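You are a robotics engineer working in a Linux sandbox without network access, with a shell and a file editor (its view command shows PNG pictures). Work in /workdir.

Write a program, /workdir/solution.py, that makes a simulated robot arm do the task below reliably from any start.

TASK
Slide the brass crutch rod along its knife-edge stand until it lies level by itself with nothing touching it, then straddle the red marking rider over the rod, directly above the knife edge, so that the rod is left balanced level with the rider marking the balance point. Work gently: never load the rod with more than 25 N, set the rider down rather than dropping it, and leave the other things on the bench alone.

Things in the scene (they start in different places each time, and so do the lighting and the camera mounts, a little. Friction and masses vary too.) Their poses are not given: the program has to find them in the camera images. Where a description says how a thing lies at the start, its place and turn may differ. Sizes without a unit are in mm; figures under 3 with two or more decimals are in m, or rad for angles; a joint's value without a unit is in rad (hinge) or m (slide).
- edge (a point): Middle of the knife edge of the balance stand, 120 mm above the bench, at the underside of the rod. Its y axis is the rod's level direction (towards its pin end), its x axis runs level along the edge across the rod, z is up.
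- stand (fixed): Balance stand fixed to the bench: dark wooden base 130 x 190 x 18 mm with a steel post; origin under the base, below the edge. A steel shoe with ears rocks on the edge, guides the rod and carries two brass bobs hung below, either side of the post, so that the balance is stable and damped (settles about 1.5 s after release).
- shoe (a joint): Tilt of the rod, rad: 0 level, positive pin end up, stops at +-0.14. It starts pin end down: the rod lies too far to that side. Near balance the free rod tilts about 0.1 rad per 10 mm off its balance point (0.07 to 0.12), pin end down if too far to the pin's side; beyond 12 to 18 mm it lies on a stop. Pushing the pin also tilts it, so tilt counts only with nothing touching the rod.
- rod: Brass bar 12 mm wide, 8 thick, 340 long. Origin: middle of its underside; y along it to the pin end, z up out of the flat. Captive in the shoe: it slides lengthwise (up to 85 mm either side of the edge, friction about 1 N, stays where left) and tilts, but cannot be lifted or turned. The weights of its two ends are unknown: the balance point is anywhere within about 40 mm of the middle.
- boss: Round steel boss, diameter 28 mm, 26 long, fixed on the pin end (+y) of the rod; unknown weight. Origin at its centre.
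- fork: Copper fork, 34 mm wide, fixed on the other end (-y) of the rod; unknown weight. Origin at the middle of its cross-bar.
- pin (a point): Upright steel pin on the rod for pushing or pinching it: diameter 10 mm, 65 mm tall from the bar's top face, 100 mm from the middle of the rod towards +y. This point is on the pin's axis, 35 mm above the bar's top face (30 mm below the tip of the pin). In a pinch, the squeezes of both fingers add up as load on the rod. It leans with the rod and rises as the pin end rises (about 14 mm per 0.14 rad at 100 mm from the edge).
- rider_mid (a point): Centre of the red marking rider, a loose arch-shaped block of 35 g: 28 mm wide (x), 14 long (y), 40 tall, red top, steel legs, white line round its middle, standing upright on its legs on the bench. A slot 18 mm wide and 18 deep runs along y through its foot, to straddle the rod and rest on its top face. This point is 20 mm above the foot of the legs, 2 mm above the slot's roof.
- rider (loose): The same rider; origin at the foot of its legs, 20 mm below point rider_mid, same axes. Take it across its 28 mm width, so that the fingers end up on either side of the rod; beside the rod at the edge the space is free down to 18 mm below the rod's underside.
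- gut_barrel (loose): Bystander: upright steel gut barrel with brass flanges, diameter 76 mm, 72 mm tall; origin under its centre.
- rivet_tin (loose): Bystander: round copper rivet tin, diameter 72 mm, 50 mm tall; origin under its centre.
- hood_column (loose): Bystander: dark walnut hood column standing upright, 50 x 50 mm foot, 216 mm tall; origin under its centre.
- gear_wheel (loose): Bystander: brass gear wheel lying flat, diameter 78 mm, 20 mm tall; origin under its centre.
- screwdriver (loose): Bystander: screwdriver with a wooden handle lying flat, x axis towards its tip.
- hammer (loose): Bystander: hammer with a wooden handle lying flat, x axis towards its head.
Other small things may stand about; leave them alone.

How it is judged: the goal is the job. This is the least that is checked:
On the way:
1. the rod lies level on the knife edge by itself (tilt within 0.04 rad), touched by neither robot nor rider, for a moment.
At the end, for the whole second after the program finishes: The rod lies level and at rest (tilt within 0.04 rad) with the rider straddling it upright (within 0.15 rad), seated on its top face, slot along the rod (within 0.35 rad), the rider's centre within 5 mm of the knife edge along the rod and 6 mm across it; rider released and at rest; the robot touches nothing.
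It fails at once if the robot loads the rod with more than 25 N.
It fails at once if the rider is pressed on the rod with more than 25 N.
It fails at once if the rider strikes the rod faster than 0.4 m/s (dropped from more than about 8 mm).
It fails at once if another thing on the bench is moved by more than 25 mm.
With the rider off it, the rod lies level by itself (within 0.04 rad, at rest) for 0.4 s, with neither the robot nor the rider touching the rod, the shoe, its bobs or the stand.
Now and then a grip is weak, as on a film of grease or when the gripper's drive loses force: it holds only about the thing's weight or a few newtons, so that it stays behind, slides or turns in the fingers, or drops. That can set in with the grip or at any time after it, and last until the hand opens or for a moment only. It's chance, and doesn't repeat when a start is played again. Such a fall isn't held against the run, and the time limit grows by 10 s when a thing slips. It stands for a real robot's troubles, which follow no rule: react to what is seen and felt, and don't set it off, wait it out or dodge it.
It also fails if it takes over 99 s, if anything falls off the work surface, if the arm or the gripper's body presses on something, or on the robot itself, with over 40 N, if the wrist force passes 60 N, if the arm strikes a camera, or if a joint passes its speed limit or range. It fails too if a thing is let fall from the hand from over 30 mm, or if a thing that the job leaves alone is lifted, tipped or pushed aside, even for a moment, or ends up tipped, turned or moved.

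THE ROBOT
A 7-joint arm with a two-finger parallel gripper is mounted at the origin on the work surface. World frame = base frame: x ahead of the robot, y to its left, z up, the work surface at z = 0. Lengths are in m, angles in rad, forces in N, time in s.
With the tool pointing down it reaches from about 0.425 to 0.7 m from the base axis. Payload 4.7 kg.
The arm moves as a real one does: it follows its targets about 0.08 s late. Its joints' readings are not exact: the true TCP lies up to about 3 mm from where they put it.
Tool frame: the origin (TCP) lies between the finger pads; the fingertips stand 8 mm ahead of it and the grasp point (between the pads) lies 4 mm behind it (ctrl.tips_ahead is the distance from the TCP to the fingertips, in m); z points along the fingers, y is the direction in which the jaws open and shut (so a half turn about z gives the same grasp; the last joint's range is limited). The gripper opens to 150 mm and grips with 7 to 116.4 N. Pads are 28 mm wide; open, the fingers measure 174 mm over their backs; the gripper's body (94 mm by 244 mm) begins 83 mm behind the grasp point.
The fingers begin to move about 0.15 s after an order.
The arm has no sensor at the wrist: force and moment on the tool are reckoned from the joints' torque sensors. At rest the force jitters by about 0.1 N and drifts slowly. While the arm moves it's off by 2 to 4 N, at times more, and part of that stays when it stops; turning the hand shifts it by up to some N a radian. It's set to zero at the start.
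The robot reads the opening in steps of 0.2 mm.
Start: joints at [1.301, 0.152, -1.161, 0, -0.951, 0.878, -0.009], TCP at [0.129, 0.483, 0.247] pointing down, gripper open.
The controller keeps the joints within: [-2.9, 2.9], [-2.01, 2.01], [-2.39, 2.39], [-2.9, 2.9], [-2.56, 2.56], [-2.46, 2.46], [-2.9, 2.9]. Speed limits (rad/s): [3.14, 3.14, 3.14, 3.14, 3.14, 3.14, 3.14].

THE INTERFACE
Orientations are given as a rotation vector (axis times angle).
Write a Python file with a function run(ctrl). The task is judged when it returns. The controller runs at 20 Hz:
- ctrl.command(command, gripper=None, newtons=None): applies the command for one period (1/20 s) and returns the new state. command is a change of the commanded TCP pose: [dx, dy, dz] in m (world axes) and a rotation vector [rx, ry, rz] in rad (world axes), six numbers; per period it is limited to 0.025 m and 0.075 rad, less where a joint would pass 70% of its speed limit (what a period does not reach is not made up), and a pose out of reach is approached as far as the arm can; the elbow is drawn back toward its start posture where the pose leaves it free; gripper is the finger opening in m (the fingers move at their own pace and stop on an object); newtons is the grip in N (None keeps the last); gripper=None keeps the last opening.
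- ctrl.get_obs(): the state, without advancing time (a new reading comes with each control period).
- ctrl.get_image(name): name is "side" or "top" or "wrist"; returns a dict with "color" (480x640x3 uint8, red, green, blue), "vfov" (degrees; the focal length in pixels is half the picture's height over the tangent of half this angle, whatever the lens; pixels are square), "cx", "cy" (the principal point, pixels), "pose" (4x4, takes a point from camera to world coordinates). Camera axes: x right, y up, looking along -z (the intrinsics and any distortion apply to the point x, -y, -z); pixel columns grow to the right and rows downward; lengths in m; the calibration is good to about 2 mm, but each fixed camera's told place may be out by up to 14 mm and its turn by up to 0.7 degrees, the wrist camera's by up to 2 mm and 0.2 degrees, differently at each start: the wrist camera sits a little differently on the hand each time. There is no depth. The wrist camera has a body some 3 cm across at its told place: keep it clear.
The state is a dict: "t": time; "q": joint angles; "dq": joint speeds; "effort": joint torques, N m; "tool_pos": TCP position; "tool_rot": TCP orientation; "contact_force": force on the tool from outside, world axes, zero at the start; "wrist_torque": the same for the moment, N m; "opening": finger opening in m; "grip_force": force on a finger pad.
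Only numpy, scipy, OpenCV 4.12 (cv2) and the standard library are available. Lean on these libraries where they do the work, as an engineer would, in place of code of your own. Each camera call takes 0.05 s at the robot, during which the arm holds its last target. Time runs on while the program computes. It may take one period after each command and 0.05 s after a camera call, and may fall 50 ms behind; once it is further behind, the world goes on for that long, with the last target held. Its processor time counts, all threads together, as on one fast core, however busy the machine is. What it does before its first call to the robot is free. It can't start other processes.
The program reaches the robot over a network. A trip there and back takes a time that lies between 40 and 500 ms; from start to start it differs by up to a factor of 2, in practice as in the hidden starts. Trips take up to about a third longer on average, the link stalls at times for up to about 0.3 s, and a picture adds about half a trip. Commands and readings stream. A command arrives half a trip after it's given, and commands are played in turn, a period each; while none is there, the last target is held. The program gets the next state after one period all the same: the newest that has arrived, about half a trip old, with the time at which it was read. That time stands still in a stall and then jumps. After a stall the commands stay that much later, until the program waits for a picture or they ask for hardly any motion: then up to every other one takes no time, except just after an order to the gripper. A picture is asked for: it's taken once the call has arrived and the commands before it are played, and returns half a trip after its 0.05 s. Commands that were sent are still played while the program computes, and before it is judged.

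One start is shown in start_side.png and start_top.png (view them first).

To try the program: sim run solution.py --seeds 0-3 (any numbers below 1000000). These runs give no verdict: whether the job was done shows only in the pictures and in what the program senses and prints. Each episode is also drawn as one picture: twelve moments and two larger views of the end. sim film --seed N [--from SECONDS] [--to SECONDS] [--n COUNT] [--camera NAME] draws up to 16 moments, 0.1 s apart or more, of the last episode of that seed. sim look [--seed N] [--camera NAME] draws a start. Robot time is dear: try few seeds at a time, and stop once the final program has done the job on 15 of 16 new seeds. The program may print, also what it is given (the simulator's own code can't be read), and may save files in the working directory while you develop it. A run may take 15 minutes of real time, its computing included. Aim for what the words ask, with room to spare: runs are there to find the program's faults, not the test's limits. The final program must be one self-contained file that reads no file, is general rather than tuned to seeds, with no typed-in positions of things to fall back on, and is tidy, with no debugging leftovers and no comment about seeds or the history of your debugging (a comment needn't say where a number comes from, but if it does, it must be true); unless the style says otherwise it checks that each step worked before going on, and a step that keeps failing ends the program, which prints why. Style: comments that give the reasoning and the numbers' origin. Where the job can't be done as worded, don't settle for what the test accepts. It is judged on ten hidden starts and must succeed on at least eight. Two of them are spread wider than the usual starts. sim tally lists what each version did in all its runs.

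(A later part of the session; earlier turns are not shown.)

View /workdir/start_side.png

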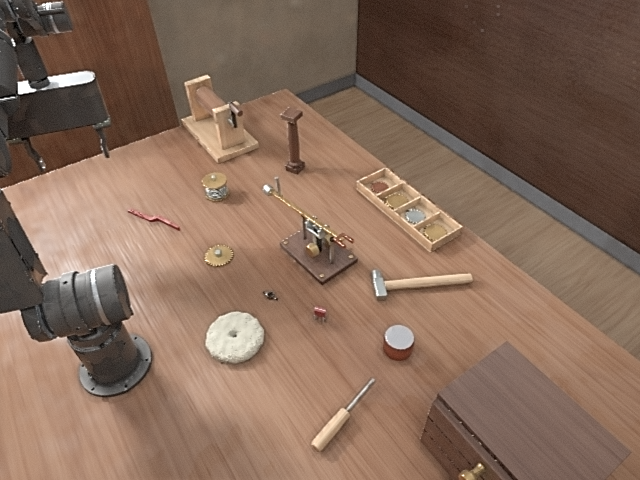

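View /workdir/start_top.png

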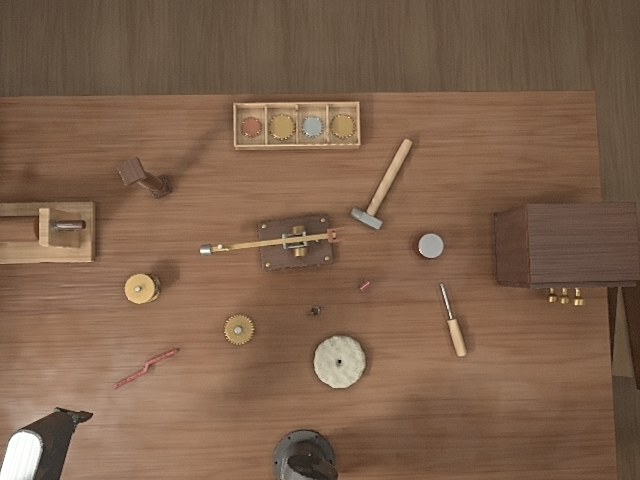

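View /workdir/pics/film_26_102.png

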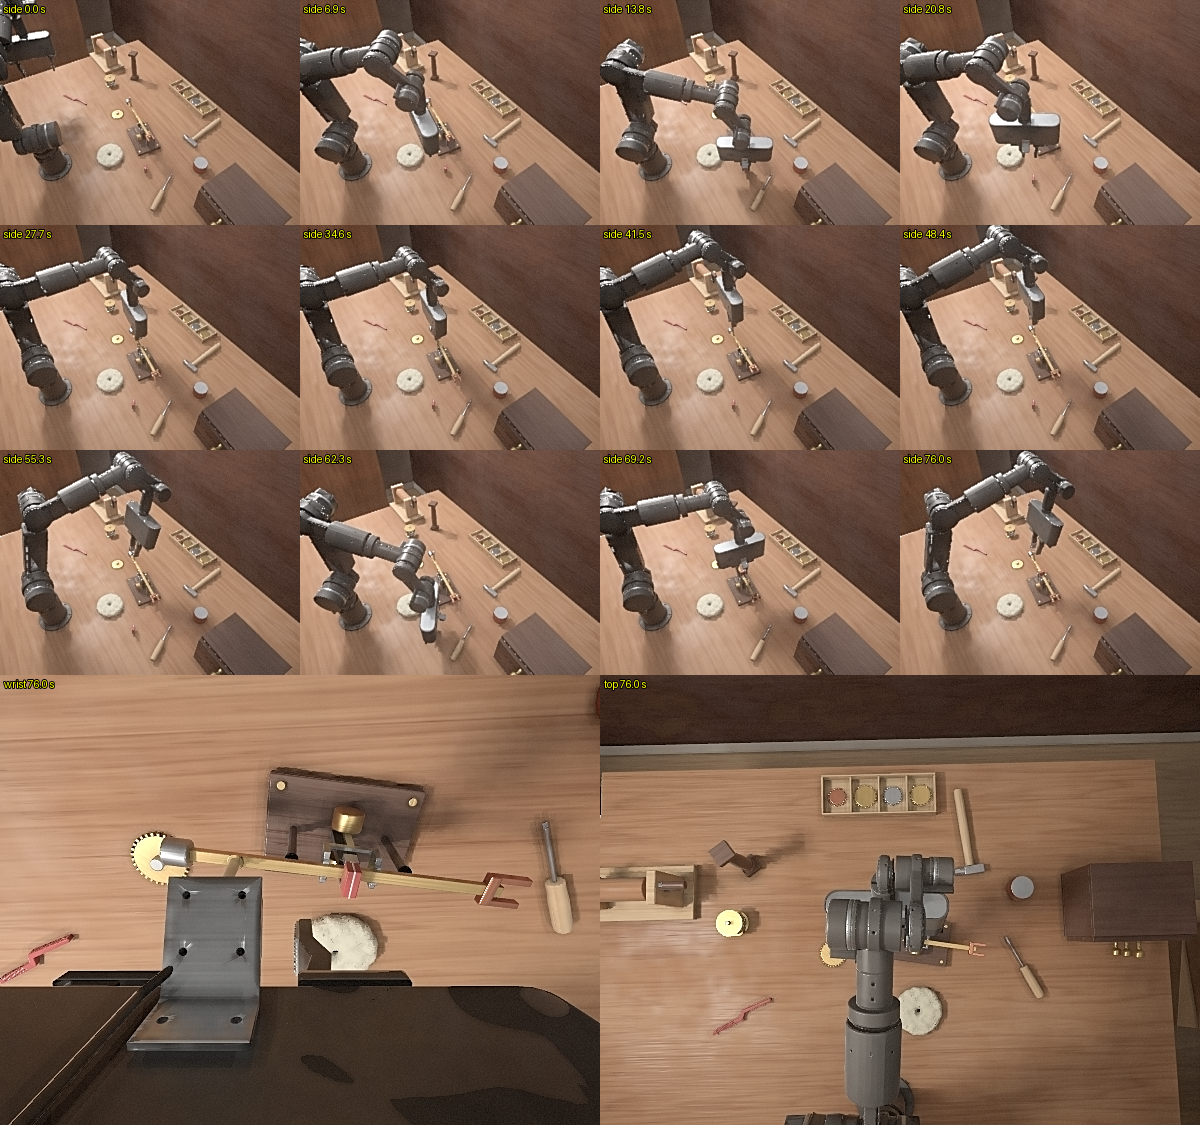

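```bash
cd /workdir && sim run solution.py --seeds 104-107
```

```text
seed 104: ran (46.09 s, 0.78 s of it while the program computed)
  peaks (forces smoothed over 0.04 s; joint_speed as a share of its limit): {'wrist_N': 7.91, 'joint_speed': 0.45}
  printed:
    [  4.2 s] rod at +62.7 mm, tilt -0.138 rad
    [ 16.3 s] rod at +0.6 mm, tilt +0.121 rad
    [ 23.7 s] rod at +11.4 mm, tilt +0.008 rad
    [ 24.6 s] rod at +11.4 mm, tilt +0.008 rad
    [ 36.1 s] rider at [0.3 0.5] mm in the hand, slid 0.0 mm
    [ 39.8 s] set down -0.5 mm from the expected height
    [ 44.6 s] rod at +11.4 mm, tilt +0.008 rad
    [ 44.6 s] rider +1.0 mm along and -0.2 mm across the rod, turned +0.00 rad
    [ 44.6 s] done: the rod lies level with the rider above the edge
seed 105: ran (46.31 s, 0.74 s of it while the program computed)
  peaks (forces smoothed over 0.04 s; joint_speed as a share of its limit): {'wrist_N': 14.29, 'joint_speed': 0.35}
  printed:
    [  3.5 s] rod at +63.6 mm, tilt -0.144 rad
    [ 16.2 s] rod at -1.5 mm, tilt +0.144 rad
    [ 25.2 s] rod at +24.6 mm, tilt -0.119 rad
    [ 32.7 s] rod at +12.3 mm, tilt +0.013 rad
    [ 33.6 s] rod at +12.3 mm, tilt +0.014 rad
    giving up: the hand ran into something
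seed 106: ran (42.92 s, 0.72 s of it while the program computed)
  peaks (forces smoothed over 0.04 s; joint_speed as a share of its limit): {'wrist_N': 8.89, 'joint_speed': 0.51}
  printed:
    [  3.4 s] rod at +78.3 mm, tilt -0.137 rad
    [ 13.3 s] rod at -0.9 mm, tilt +0.040 rad
    [ 21.2 s] rod at +3.6 mm, tilt -0.002 rad
    [ 22.1 s] rod at +3.6 mm, tilt -0.003 rad
    [ 33.0 s] rider at [-0.2 -1. ] mm in the hand, slid 0.0 mm
    [ 36.7 s] set down -0.5 mm from the expected height
    [ 41.5 s] rod at +3.6 mm, tilt -0.002 rad
    [ 41.5 s] rider -0.0 mm along and +0.6 mm across the rod, turned +0.00 rad
    [ 41.5 s] done: the rod lies level with the rider above the edge
seed 107: ran (53.74 s, 0.89 s of it while the program computed)
  peaks (forces smoothed over 0.04 s; joint_speed as a share of its limit): {'wrist_N': 4.59, 'joint_speed': 0.49}
  printed:
    [  4.5 s] rod at +65.7 mm, tilt -0.133 rad
    [ 13.9 s] rod at -4.8 mm, tilt -0.103 rad
    [ 22.2 s] rod at -12.0 mm, tilt -0.026 rad
    [ 30.4 s] rod at -14.4 mm, tilt +0.000 rad
    [ 31.3 s] rod at -14.4 mm, tilt -0.001 rad
    [ 43.1 s] rider at [-0.3 -0.9] mm in the hand, slid 0.0 mm
    [ 47.5 s] set down -4.0 mm from the expected height, without feeling the rod
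    [ 52.3 s] rod at -14.4 mm, tilt +0.001 rad
    [ 52.3 s] rider -0.2 mm along and +0.4 mm across the rod, turned +0.00 rad
    [ 52.3 s] done: the rod lies level with the rider above the edge
seed 104 drawn, picture: /workdir/pics/film_30_104.png
seed 105 drawn, picture: /workdir/pics/film_30_105.png
seed 106 drawn, picture: /workdir/pics/film_30_106.png
seed 107 drawn, picture: /workdir/pics/film_30_107.png
4 run
```

```bash
cd /workdir && sim film --seed 105 --from 38 --to 46.3 --n 12 --camera side; sim film --seed 105 --from 42 --to 46.3 --n 12 --camera wrist; ls -t pics | head -3
```

View /workdir/pics/film_30_105.png

```text
picture: /workdir/pics/part_3_105.png
picture: /workdir/pics/part_4_105.png
part_4_105.png
part_3_105.png
film_30_107.png
```

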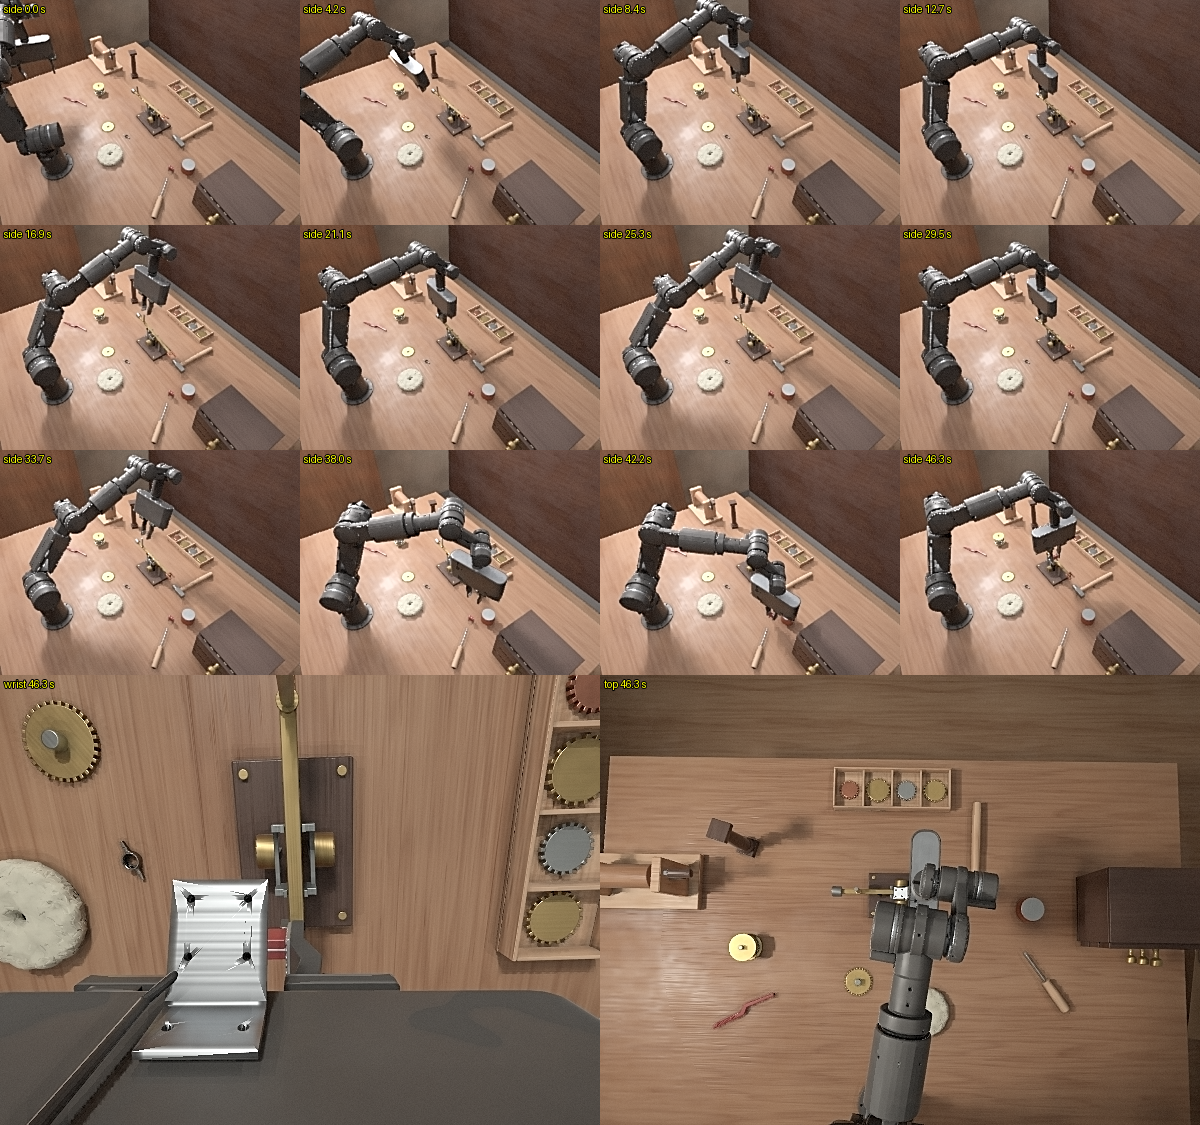

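View /workdir/pics/part_4_105.png

```bash
cd /workdir && sim run dev.py --seeds 105; cat tr.py
```

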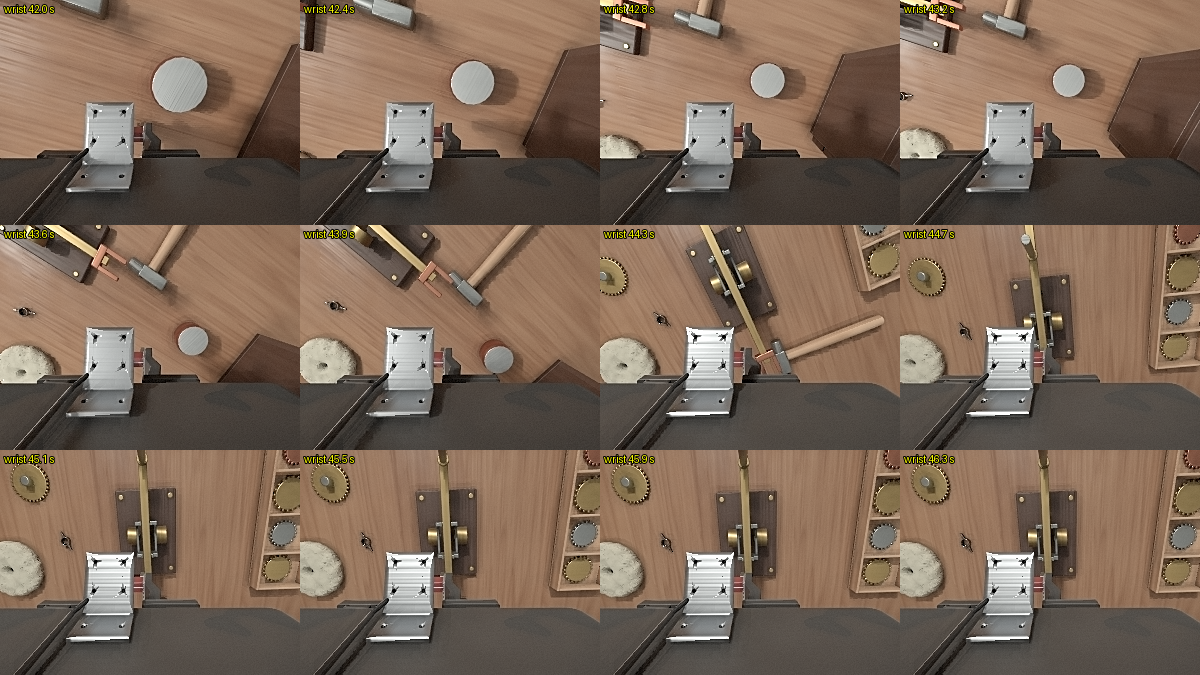

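```text
seed 105: ran (55.84 s, 0.88 s of it while the program computed)
  peaks (forces smoothed over 0.04 s; joint_speed as a share of its limit): {'wrist_N': 14.05, 'joint_speed': 0.46}
  printed:
    [  3.5 s] rod at +63.9 mm, tilt -0.144 rad
    [ 16.3 s] rod at -1.5 mm, tilt +0.142 rad
    [ 25.0 s] rod at +24.6 mm, tilt -0.117 rad
    [ 32.5 s] rod at +13.2 mm, tilt +0.006 rad
    [ 33.4 s] rod at +13.5 mm, tilt +0.005 rad
    [ 45.3 s] rider at [-1.  -2.5] mm in the hand, slid 0.0 mm
    [ 49.8 s] set down -0.5 mm from the expected height
    [ 54.4 s] rod at +13.2 mm, tilt +0.005 rad
    [ 54.4 s] rider +0.2 mm along and -0.2 mm across the rod, turned +0.00 rad
    [ 54.4 s] done: the rod lies level with the rider above the edge
    tag 0035 min grip 7.992473691701889
seed 105 drawn, picture: /workdir/pics/film_31_105.png
1 run
import pickle,numpy as np,sys
np.set_printoptions(precision=1,suppress=True,linewidth=170,floatmode='fixed')
log,sh=pickle.load(open(f'd/{sys.argv[1]}.pkl','rb'))
a,b,k=float(sys.argv[2]),float(sys.argv[3]),int(sys.argv[4])
for c,o in [l for l in log if a<=l[1]['t']<=b][::k]:print('%.2f'%o['t'],(c[:3]+[.129,.483,.247])*1e3,o['tool_pos']*1e3,o['contact_force'],'%.1f %.1f'%(o['opening']*1e3,o['grip_force']),o['q'])
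```

```bash
cd /workdir && python3 tr.py 0035 41.5 45.6 1; cat > t17.py <<'E'
import pickle,glob,numpy as np
for f in sorted(glob.glob('d/[0-9]*.pkl')):
    log,sh=pickle.load(open(f,'rb'))
    F={o['t']:o['contact_force'] for c,o in log};T=list(F);F=np.array(list(F.values()))
    e=[np.linalg.norm(np.median(F[i-5:i],0)-F[max(i-14,0)]) for i in range(6,len(F))]
    e2=[np.linalg.norm(np.median(F[i-5:i],0)-np.median(F[max(i-18,0):max(i-9,1)],0)) for i in range(6,len(F))]
    print(f,'%.1f at %.1f'%(max(e),T[np.argmax(e)+5]),'%.1f at %.1f'%(max(e2),T[np.argmax(e2)+5]),'abs %.1f'%np.linalg.norm(F,axis=1).max())
E
python3 t17.py
```

```text
41.52 [ 475.1 -358.5   39.8] [ 473.8 -357.7   27.9] [ 2.4 -2.1 -2.2] 28.0 8.0 [-0.7  0.5 -1.3 -0.0 -0.7  0.6 -1.0]
41.58 [ 475.1 -358.5   40.5] [ 471.8 -356.2   29.1] [ 2.9 -2.0 -1.5] 28.0 8.0 [-0.7  0.5 -1.3 -0.0 -0.7  0.7 -1.0]
41.62 [ 475.1 -358.5   41.5] [ 470.9 -355.5   31.0] [ 1.5 -1.9 -0.6] 28.0 8.0 [-0.7  0.5 -1.3 -0.0 -0.7  0.7 -1.0]
41.67 [ 475.1 -358.5   43.2] [ 471.1 -355.7   34.0] [ 0.2 -1.3 -1.5] 28.0 8.0 [-0.7  0.5 -1.3 -0.0 -0.7  0.7 -1.0]
41.72 [ 475.1 -358.5   45.8] [ 472.3 -356.6   35.7] [ 1.9 -1.3 -0.7] 28.0 8.0 [-0.7  0.5 -1.3 -0.0 -0.7  0.7 -1.0]
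41.77 [ 475.1 -358.5   49.4] [ 473.6 -357.5   37.7] [ 3.3 -1.0 -1.3] 28.0 8.0 [-0.7  0.5 -1.3 -0.0 -0.8  0.7 -1.0]
41.82 [ 475.1 -358.5   54.0] [ 474.3 -358.1   39.8] [ 1.5 -2.3 -2.6] 28.0 8.0 [-0.7  0.5 -1.3 -0.0 -0.8  0.7 -1.0]
41.87 [ 475.1 -358.5   59.5] [ 474.5 -358.3   42.5] [ 1.5 -0.6 -2.4] 28.0 8.0 [-0.7  0.5 -1.2 -0.0 -0.8  0.7 -1.0]
41.92 [ 475.1 -358.5   66.0] [ 474.4 -358.2   46.9] [ 2.2 -1.2 -2.4] 28.0 8.0 [-0.7  0.5 -1.2 -0.0 -0.8  0.7 -1.0]
41.98 [ 475.1 -358.5   73.2] [ 474.5 -358.2   51.7] [ 3.3 -1.3 -2.6] 28.0 8.0 [-0.7  0.5 -1.2 -0.0 -0.8  0.7 -1.0]
42.02 [ 475.1 -358.5   81.2] [ 474.6 -358.3   56.4] [ 1.9 -1.7 -2.8] 28.0 8.0 [-0.7  0.5 -1.2 -0.0 -0.8  0.7 -1.0]
42.07 [ 475.1 -358.5   89.7] [ 474.8 -358.5   63.0] [ 2.0 -2.1 -1.5] 28.0 8.0 [-0.7  0.5 -1.2 -0.0 -0.8  0.7 -1.0]
42.12 [ 475.1 -358.5   98.6] [ 474.9 -358.6   71.6] [ 1.1 -1.9 -1.1] 28.0 8.0 [-0.7  0.5 -1.2 -0.0 -0.8  0.7 -1.0]
42.17 [ 475.1 -358.5  107.8] [ 475.0 -358.6   78.3] [ 3.2 -2.0 -2.5] 28.0 8.0 [-0.7  0.5 -1.2 -0.0 -0.8  0.7 -1.0]
42.22 [ 475.1 -358.5  116.9] [ 475.0 -358.7   86.8] [ 2.4 -1.7 -2.8] 28.0 8.0 [-0.7  0.4 -1.2 -0.0 -0.8  0.7 -1.0]
42.27 [ 475.1 -358.5  125.9] [ 475.1 -358.7   97.3] [ 0.9 -3.6 -1.7] 28.0 8.0 [-0.7  0.4 -1.2 -0.0 -0.8  0.7 -1.0]
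42.33 [ 475.1 -358.5  134.6] [ 475.2 -358.8  106.5] [ 2.4 -2.0 -1.7] 28.0 8.0 [-0.7  0.4 -1.2 -0.0 -0.8  0.8 -1.0]
42.37 [ 475.1 -358.5  142.7] [ 475.3 -358.9  114.0] [ 1.7 -2.2 -0.0] 28.0 8.0 [-0.7  0.4 -1.1 -0.0 -0.8  0.8 -1.0]
42.42 [ 475.1 -358.5  150.2] [ 475.4 -358.9  123.6] [ 0.5 -1.9 -1.5] 28.0 8.0 [-0.7  0.4 -1.1 -0.0 -0.8  0.8 -1.0]
42.48 [ 475.1 -358.5  156.9] [ 475.0 -358.6  131.8] [ 1.3 -2.2 -1.6] 28.0 8.0 [-0.7  0.4 -1.1 -0.0 -0.8  0.8 -1.0]
42.52 [ 475.1 -358.5  162.8] [ 474.9 -358.6  138.8] [ 2.7 -2.2 -2.0] 28.0 8.0 [-0.7  0.4 -1.1 -0.0 -0.8  0.8 -1.0]
42.57 [ 475.1 -358.5  167.6] [ 475.2 -358.8  146.9] [ 2.3 -2.3 -2.2] 28.0 8.0 [-0.7  0.4 -1.1 -0.0 -0.8  0.8 -1.0]
42.62 [ 475.2 -358.3  171.5] [ 475.3 -358.9  154.1] [ 3.4 -2.4 -0.5] 28.0 8.0 [-0.7  0.4 -1.1 -0.0 -0.8  0.8 -1.0]
42.67 [ 475.4 -357.8  174.4] [ 475.3 -358.9  160.4] [ 2.8 -1.3 -1.5] 28.0 8.0 [-0.7  0.4 -1.1 -0.0 -0.8  0.8 -1.0]
42.73 [ 475.7 -356.8  176.4] [ 475.2 -358.8  166.3] [ 2.2 -1.9 -1.0] 28.0 8.0 [-0.7  0.4 -1.0 -0.0 -0.8  0.9 -1.0]
42.77 [ 476.3 -355.1  177.5] [ 475.1 -358.7  169.7] [ 2.0 -1.3 -0.7] 28.0 8.0 [-0.7  0.4 -1.0 -0.0 -0.8  0.9 -1.0]
42.82 [ 477.1 -352.8  178.1] [ 475.0 -358.6  172.9] [ 2.3 -2.8  0.5] 28.0 8.0 [-0.7  0.4 -1.0 -0.0 -0.8  0.9 -1.0]
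42.87 [ 478.2 -349.5  178.2] [ 474.8 -358.3  175.1] [ 1.7 -2.3  0.5] 28.0 8.0 [-0.7  0.4 -1.0 -0.0 -0.8  0.9 -1.0]
42.92 [ 479.6 -345.5  178.2] [ 474.5 -357.8  176.5] [ 0.7 -3.1  0.2] 28.0 8.0 [-0.7  0.4 -1.0 -0.0 -0.8  0.9 -1.0]
42.97 [ 481.3 -340.4  178.2] [ 474.2 -357.0  177.3] [ 1.4 -1.8 -0.9] 28.0 8.0 [-0.7  0.4 -1.0 -0.0 -0.8  0.9 -1.0]
43.02 [ 483.3 -334.5  178.2] [ 474.2 -356.2  178.4] [ 1.5 -3.6 -2.3] 28.0 8.0 [-0.7  0.4 -1.0 -0.0 -0.8  0.9 -1.0]
43.07 [ 485.7 -327.6  178.2] [ 475.2 -354.5  180.3] [ 0.4 -4.3 -1.6] 28.0 8.0 [-0.6  0.4 -1.0 -0.0 -0.8  0.9 -1.0]
43.12 [ 488.4 -319.8  178.2] [ 478.5 -349.3  181.9] [ 1.5 -3.4  0.9] 28.0 8.0 [-0.6  0.4 -1.0 -0.0 -0.8  0.9 -1.0]
43.17 [ 491.3 -311.1  178.2] [ 482.3 -341.8  181.9] [ 3.1 -1.9  0.3] 28.0 8.0 [-0.6  0.4 -1.0 -0.0 -0.8  0.9 -1.0]
43.23 [ 494.6 -301.5  178.2] [ 485.4 -333.0  180.7] [-0.4 -5.2 -1.3] 28.0 8.0 [-0.6  0.4 -1.0 -0.0 -0.8  0.9 -1.0]
43.27 [ 498.2 -291.1  178.2] [ 487.3 -326.1  180.1] [ 0.0 -4.8 -1.0] 28.0 8.0 [-0.6  0.4 -1.0 -0.0 -0.8  0.9 -1.0]
43.32 [ 502.0 -280.0  178.2] [ 490.2 -317.4  179.8] [ 2.2 -3.0 -1.5] 28.0 8.0 [-0.6  0.4 -1.1 -0.0 -0.8  0.9 -1.0]
43.37 [ 506.0 -268.2  178.2] [ 493.6 -308.0  179.9] [ 0.8 -2.2  2.2] 28.0 8.0 [-0.6  0.4 -1.1 -0.0 -0.8  0.9 -1.1]
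43.42 [ 510.2 -255.8  178.2] [ 497.2 -297.9  180.0] [ 1.3 -1.7 -0.1] 28.0 8.0 [-0.5  0.4 -1.1 -0.0 -0.8  0.9 -1.1]
43.47 [ 514.6 -243.0  178.2] [ 501.0 -287.0  180.0] [-0.5 -3.5 -0.4] 28.0 8.0 [-0.5  0.4 -1.1 -0.0 -0.8  0.9 -1.1]
43.52 [ 519.1 -229.8  178.2] [ 505.7 -273.5  180.0] [ 2.1 -1.4 -1.5] 28.0 8.0 [-0.5  0.4 -1.1 -0.0 -0.9  0.8 -1.1]
43.58 [ 523.8 -216.3  178.2] [ 509.9 -261.3  180.1] [ 0.8 -1.4 -0.6] 28.0 8.0 [-0.5  0.3 -1.1 -0.0 -0.9  0.8 -1.2]
43.60 [ 528.4 -202.6  178.2] [ 512.1 -254.9  180.1] [ 0.5 -1.5  0.4] 28.0 8.0 [-0.5  0.3 -1.1 -0.0 -0.9  0.8 -1.2]
43.60 [ 533.1 -188.8  178.2] [ 512.1 -254.9  180.1] [ 0.5 -1.5  0.4] 28.0 8.0 [-0.5  0.3 -1.1 -0.0 -0.9  0.8 -1.2]
43.60 [ 537.8 -175.1  178.2] [ 512.1 -254.9  180.1] [ 0.5 -1.5  0.4] 28.0 8.0 [-0.5  0.3 -1.1 -0.0 -0.9  0.8 -1.2]
43.77 [ 542.4 -161.6  178.2] [ 527.3 -210.8  180.3] [3.9 3.5 0.1] 28.0 8.0 [-0.4  0.3 -1.1 -0.0 -0.9  0.8 -1.3]
43.82 [ 547.0 -148.3  178.2] [ 527.9 -207.9  180.2] [3.7 5.2 0.2] 28.0 8.0 [-0.4  0.3 -1.1  0.0 -0.9  0.8 -1.3]
43.87 [ 551.4 -135.4  178.2] [ 525.6 -213.1  179.8] [2.2 2.4 0.7] 28.0 8.0 [-0.4  0.3 -1.1 -0.0 -0.9  0.8 -1.3]
43.92 [ 555.7 -122.9  178.2] [ 524.4 -214.8  179.3] [ -3.2 -14.1  -0.3] 28.0 8.0 [-0.4  0.3 -1.1 -0.0 -0.9  0.8 -1.3]
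43.97 [ 559.7 -111.0  178.2] [ 530.5 -198.4  179.3] [-1.9 -3.5  0.1] 28.0 8.0 [-0.4  0.3 -1.1 -0.0 -0.9  0.8 -1.3]
44.02 [563.6 -99.8 178.2] [ 537.3 -180.0  179.4] [ 1.2 -4.1  0.8] 28.0 8.0 [-0.3  0.3 -1.1 -0.0 -0.9  0.8 -1.3]
44.08 [567.2 -89.2 178.2] [ 543.9 -159.5  179.3] [1.8 0.0 1.3] 28.0 8.0 [-0.3  0.3 -1.1 -0.0 -0.9  0.8 -1.4]
44.12 [570.5 -79.5 178.2] [ 547.8 -146.3  179.4] [ 2.4  3.5 -0.9] 28.0 8.0 [-0.3  0.3 -1.1 -0.0 -0.9  0.8 -1.4]
44.17 [573.5 -70.6 178.2] [ 551.3 -132.3  179.3] [ 0.5 -3.2 -0.8] 28.0 8.0 [-0.2  0.3 -1.1 -0.0 -0.9  0.8 -1.4]
44.22 [576.3 -62.6 178.2] [ 553.8 -122.3  178.8] [ 1.2 -2.6  0.3] 28.0 8.0 [-0.2  0.3 -1.1 -0.0 -0.9  0.8 -1.4]
44.27 [578.7 -55.5 178.2] [ 557.2 -108.0  178.1] [ 0.4 -1.0 -0.8] 28.0 8.0 [-0.2  0.3 -1.1 -0.0 -0.9  0.8 -1.5]
44.32 [580.8 -49.4 178.2] [559.8 -98.0 177.9] [-0.4 -0.7  0.3] 28.0 8.0 [-0.2  0.3 -1.1 -0.0 -0.9  0.8 -1.5]
44.38 [582.6 -44.2 178.2] [563.9 -84.6 178.0] [-0.1  0.8 -0.6] 28.0 8.0 [-0.2  0.3 -1.1 -0.0 -0.9  0.8 -1.5]
44.42 [584.0 -39.9 178.2] [566.8 -76.6 178.1] [ 0.6  0.3 -0.3] 28.0 8.0 [-0.1  0.4 -1.1 -0.0 -0.9  0.8 -1.5]
44.47 [585.2 -36.6 178.2] [569.8 -67.9 178.1] [ 0.3 -0.6 -0.5] 28.0 8.0 [-0.1  0.4 -1.1 -0.0 -0.9  0.8 -1.5]
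44.52 [586.0 -34.0 178.2] [572.5 -59.5 178.1] [ 0.3  0.3 -1.3] 28.0 8.0 [-0.1  0.4 -1.1 -0.0 -0.9  0.9 -1.6]
44.58 [586.7 -32.2 178.2] [575.2 -51.2 178.1] [ 0.2 -0.7 -0.1] 28.0 8.0 [-0.1  0.4 -1.1 -0.0 -0.8  0.9 -1.6]
44.62 [587.0 -31.1 178.2] [577.2 -46.3 178.2] [-0.3  0.8 -0.5] 28.0 8.0 [-0.1  0.4 -1.1 -0.0 -0.8  0.9 -1.6]
44.67 [587.3 -30.5 178.2] [580.0 -40.9 178.2] [-0.4 -0.3  0.4] 28.0 8.0 [-0.1  0.4 -1.1 -0.0 -0.8  0.9 -1.6]
44.73 [587.3 -30.3 178.2] [582.0 -37.4 178.1] [-1.0 -0.3  0.1] 28.0 8.0 [-0.1  0.4 -1.1 -0.0 -0.8  0.9 -1.6]
44.77 [587.3 -30.2 178.2] [583.3 -35.1 178.0] [ 1.3 -0.9 -0.1] 28.0 8.0 [-0.1  0.4 -1.1 -0.0 -0.8  0.9 -1.6]
44.82 [587.3 -30.2 178.2] [584.5 -33.1 177.9] [-1.6  0.6  0.2] 28.0 8.0 [-0.1  0.4 -1.0 -0.0 -0.8  0.9 -1.6]
44.87 [587.3 -30.2 178.2] [585.4 -31.8 177.8] [-1.0 -2.0  0.0] 28.0 8.0 [-0.1  0.4 -1.0 -0.0 -0.8  0.9 -1.6]
44.92 [587.3 -30.2 178.2] [586.1 -31.1 177.7] [-1.8  0.1 -0.7] 28.0 8.0 [-0.1  0.4 -1.0 -0.0 -0.8  0.9 -1.6]
44.97 [587.3 -30.2 178.2] [586.5 -30.8 177.7] [-1.9 -0.7  0.1] 28.0 8.0 [-0.1  0.4 -1.0 -0.0 -0.8  0.9 -1.6]
45.02 [587.3 -30.2 178.2] [586.7 -30.8 177.6] [-1.7 -0.6  0.2] 28.0 8.0 [-0.1  0.4 -1.0 -0.0 -0.8  0.9 -1.6]
45.07 [587.3 -30.2 178.2] [586.8 -30.9 177.6] [-1.9 -0.7  0.4] 28.0 8.0 [-0.1  0.4 -1.0 -0.0 -0.8  0.9 -1.6]
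45.36 [587.4 -30.3 178.2] [587.2 -30.2 177.7] [-1.0 -0.6  0.6] 28.0 8.0 [-0.1  0.4 -1.0 -0.0 -0.8  0.9 -1.6]
45.41 [587.4 -30.3 177.9] [587.2 -30.1 177.7] [-1.2 -0.7  0.3] 28.0 8.0 [-0.1  0.4 -1.0 -0.0 -0.8  0.9 -1.6]
45.46 [587.4 -30.2 177.2] [587.2 -30.1 177.7] [-1.0 -0.9  0.2] 28.0 8.0 [-0.1  0.4 -1.0 -0.0 -0.8  0.9 -1.6]
45.51 [587.3 -30.1 176.0] [587.2 -30.1 177.7] [-1.1 -0.7 -0.0] 28.0 8.0 [-0.1  0.4 -1.0 -0.0 -0.8  0.9 -1.6]
45.56 [587.2 -30.0 174.4] [587.3 -30.0 177.7] [-1.3 -0.7 -0.3] 28.0 8.0 [-0.1  0.4 -1.0 -0.0 -0.8  0.9 -1.6]
d/0035.pkl 14.8 at 44.6 9.8 at 50.5 abs 14.4
d/0560.pkl 11.0 at 37.0 9.8 at 36.3 abs 10.1
d/3504.pkl 10.8 at 19.8 9.9 at 19.8 abs 10.9
d/3826.pkl 12.8 at 95.7 12.2 at 95.7 abs 14.9
d/3990.pkl 10.4 at 34.1 9.5 at 34.1 abs 10.8
d/4750.pkl 8.8 at 45.0 6.5 at 39.4 abs 11.3
d/4940.pkl 10.1 at 46.5 9.2 at 47.1 abs 9.9
d/5440.pkl 12.2 at 21.3 11.3 at 57.9 abs 11.2
d/5491.pkl 12.4 at 47.6 11.1 at 47.6 abs 10.3
d/5621.pkl 9.9 at 55.7 9.4 at 55.6 abs 9.8
d/5934.pkl 11.1 at 17.2 10.7 at 17.2 abs 10.1
d/6425.pkl 12.9 at 66.0 9.6 at 66.0 abs 13.2
d/6967.pkl 9.3 at 43.1 9.0 at 43.1 abs 7.5
d/8821.pkl 10.8 at 16.9 10.1 at 16.9 abs 10.3
```

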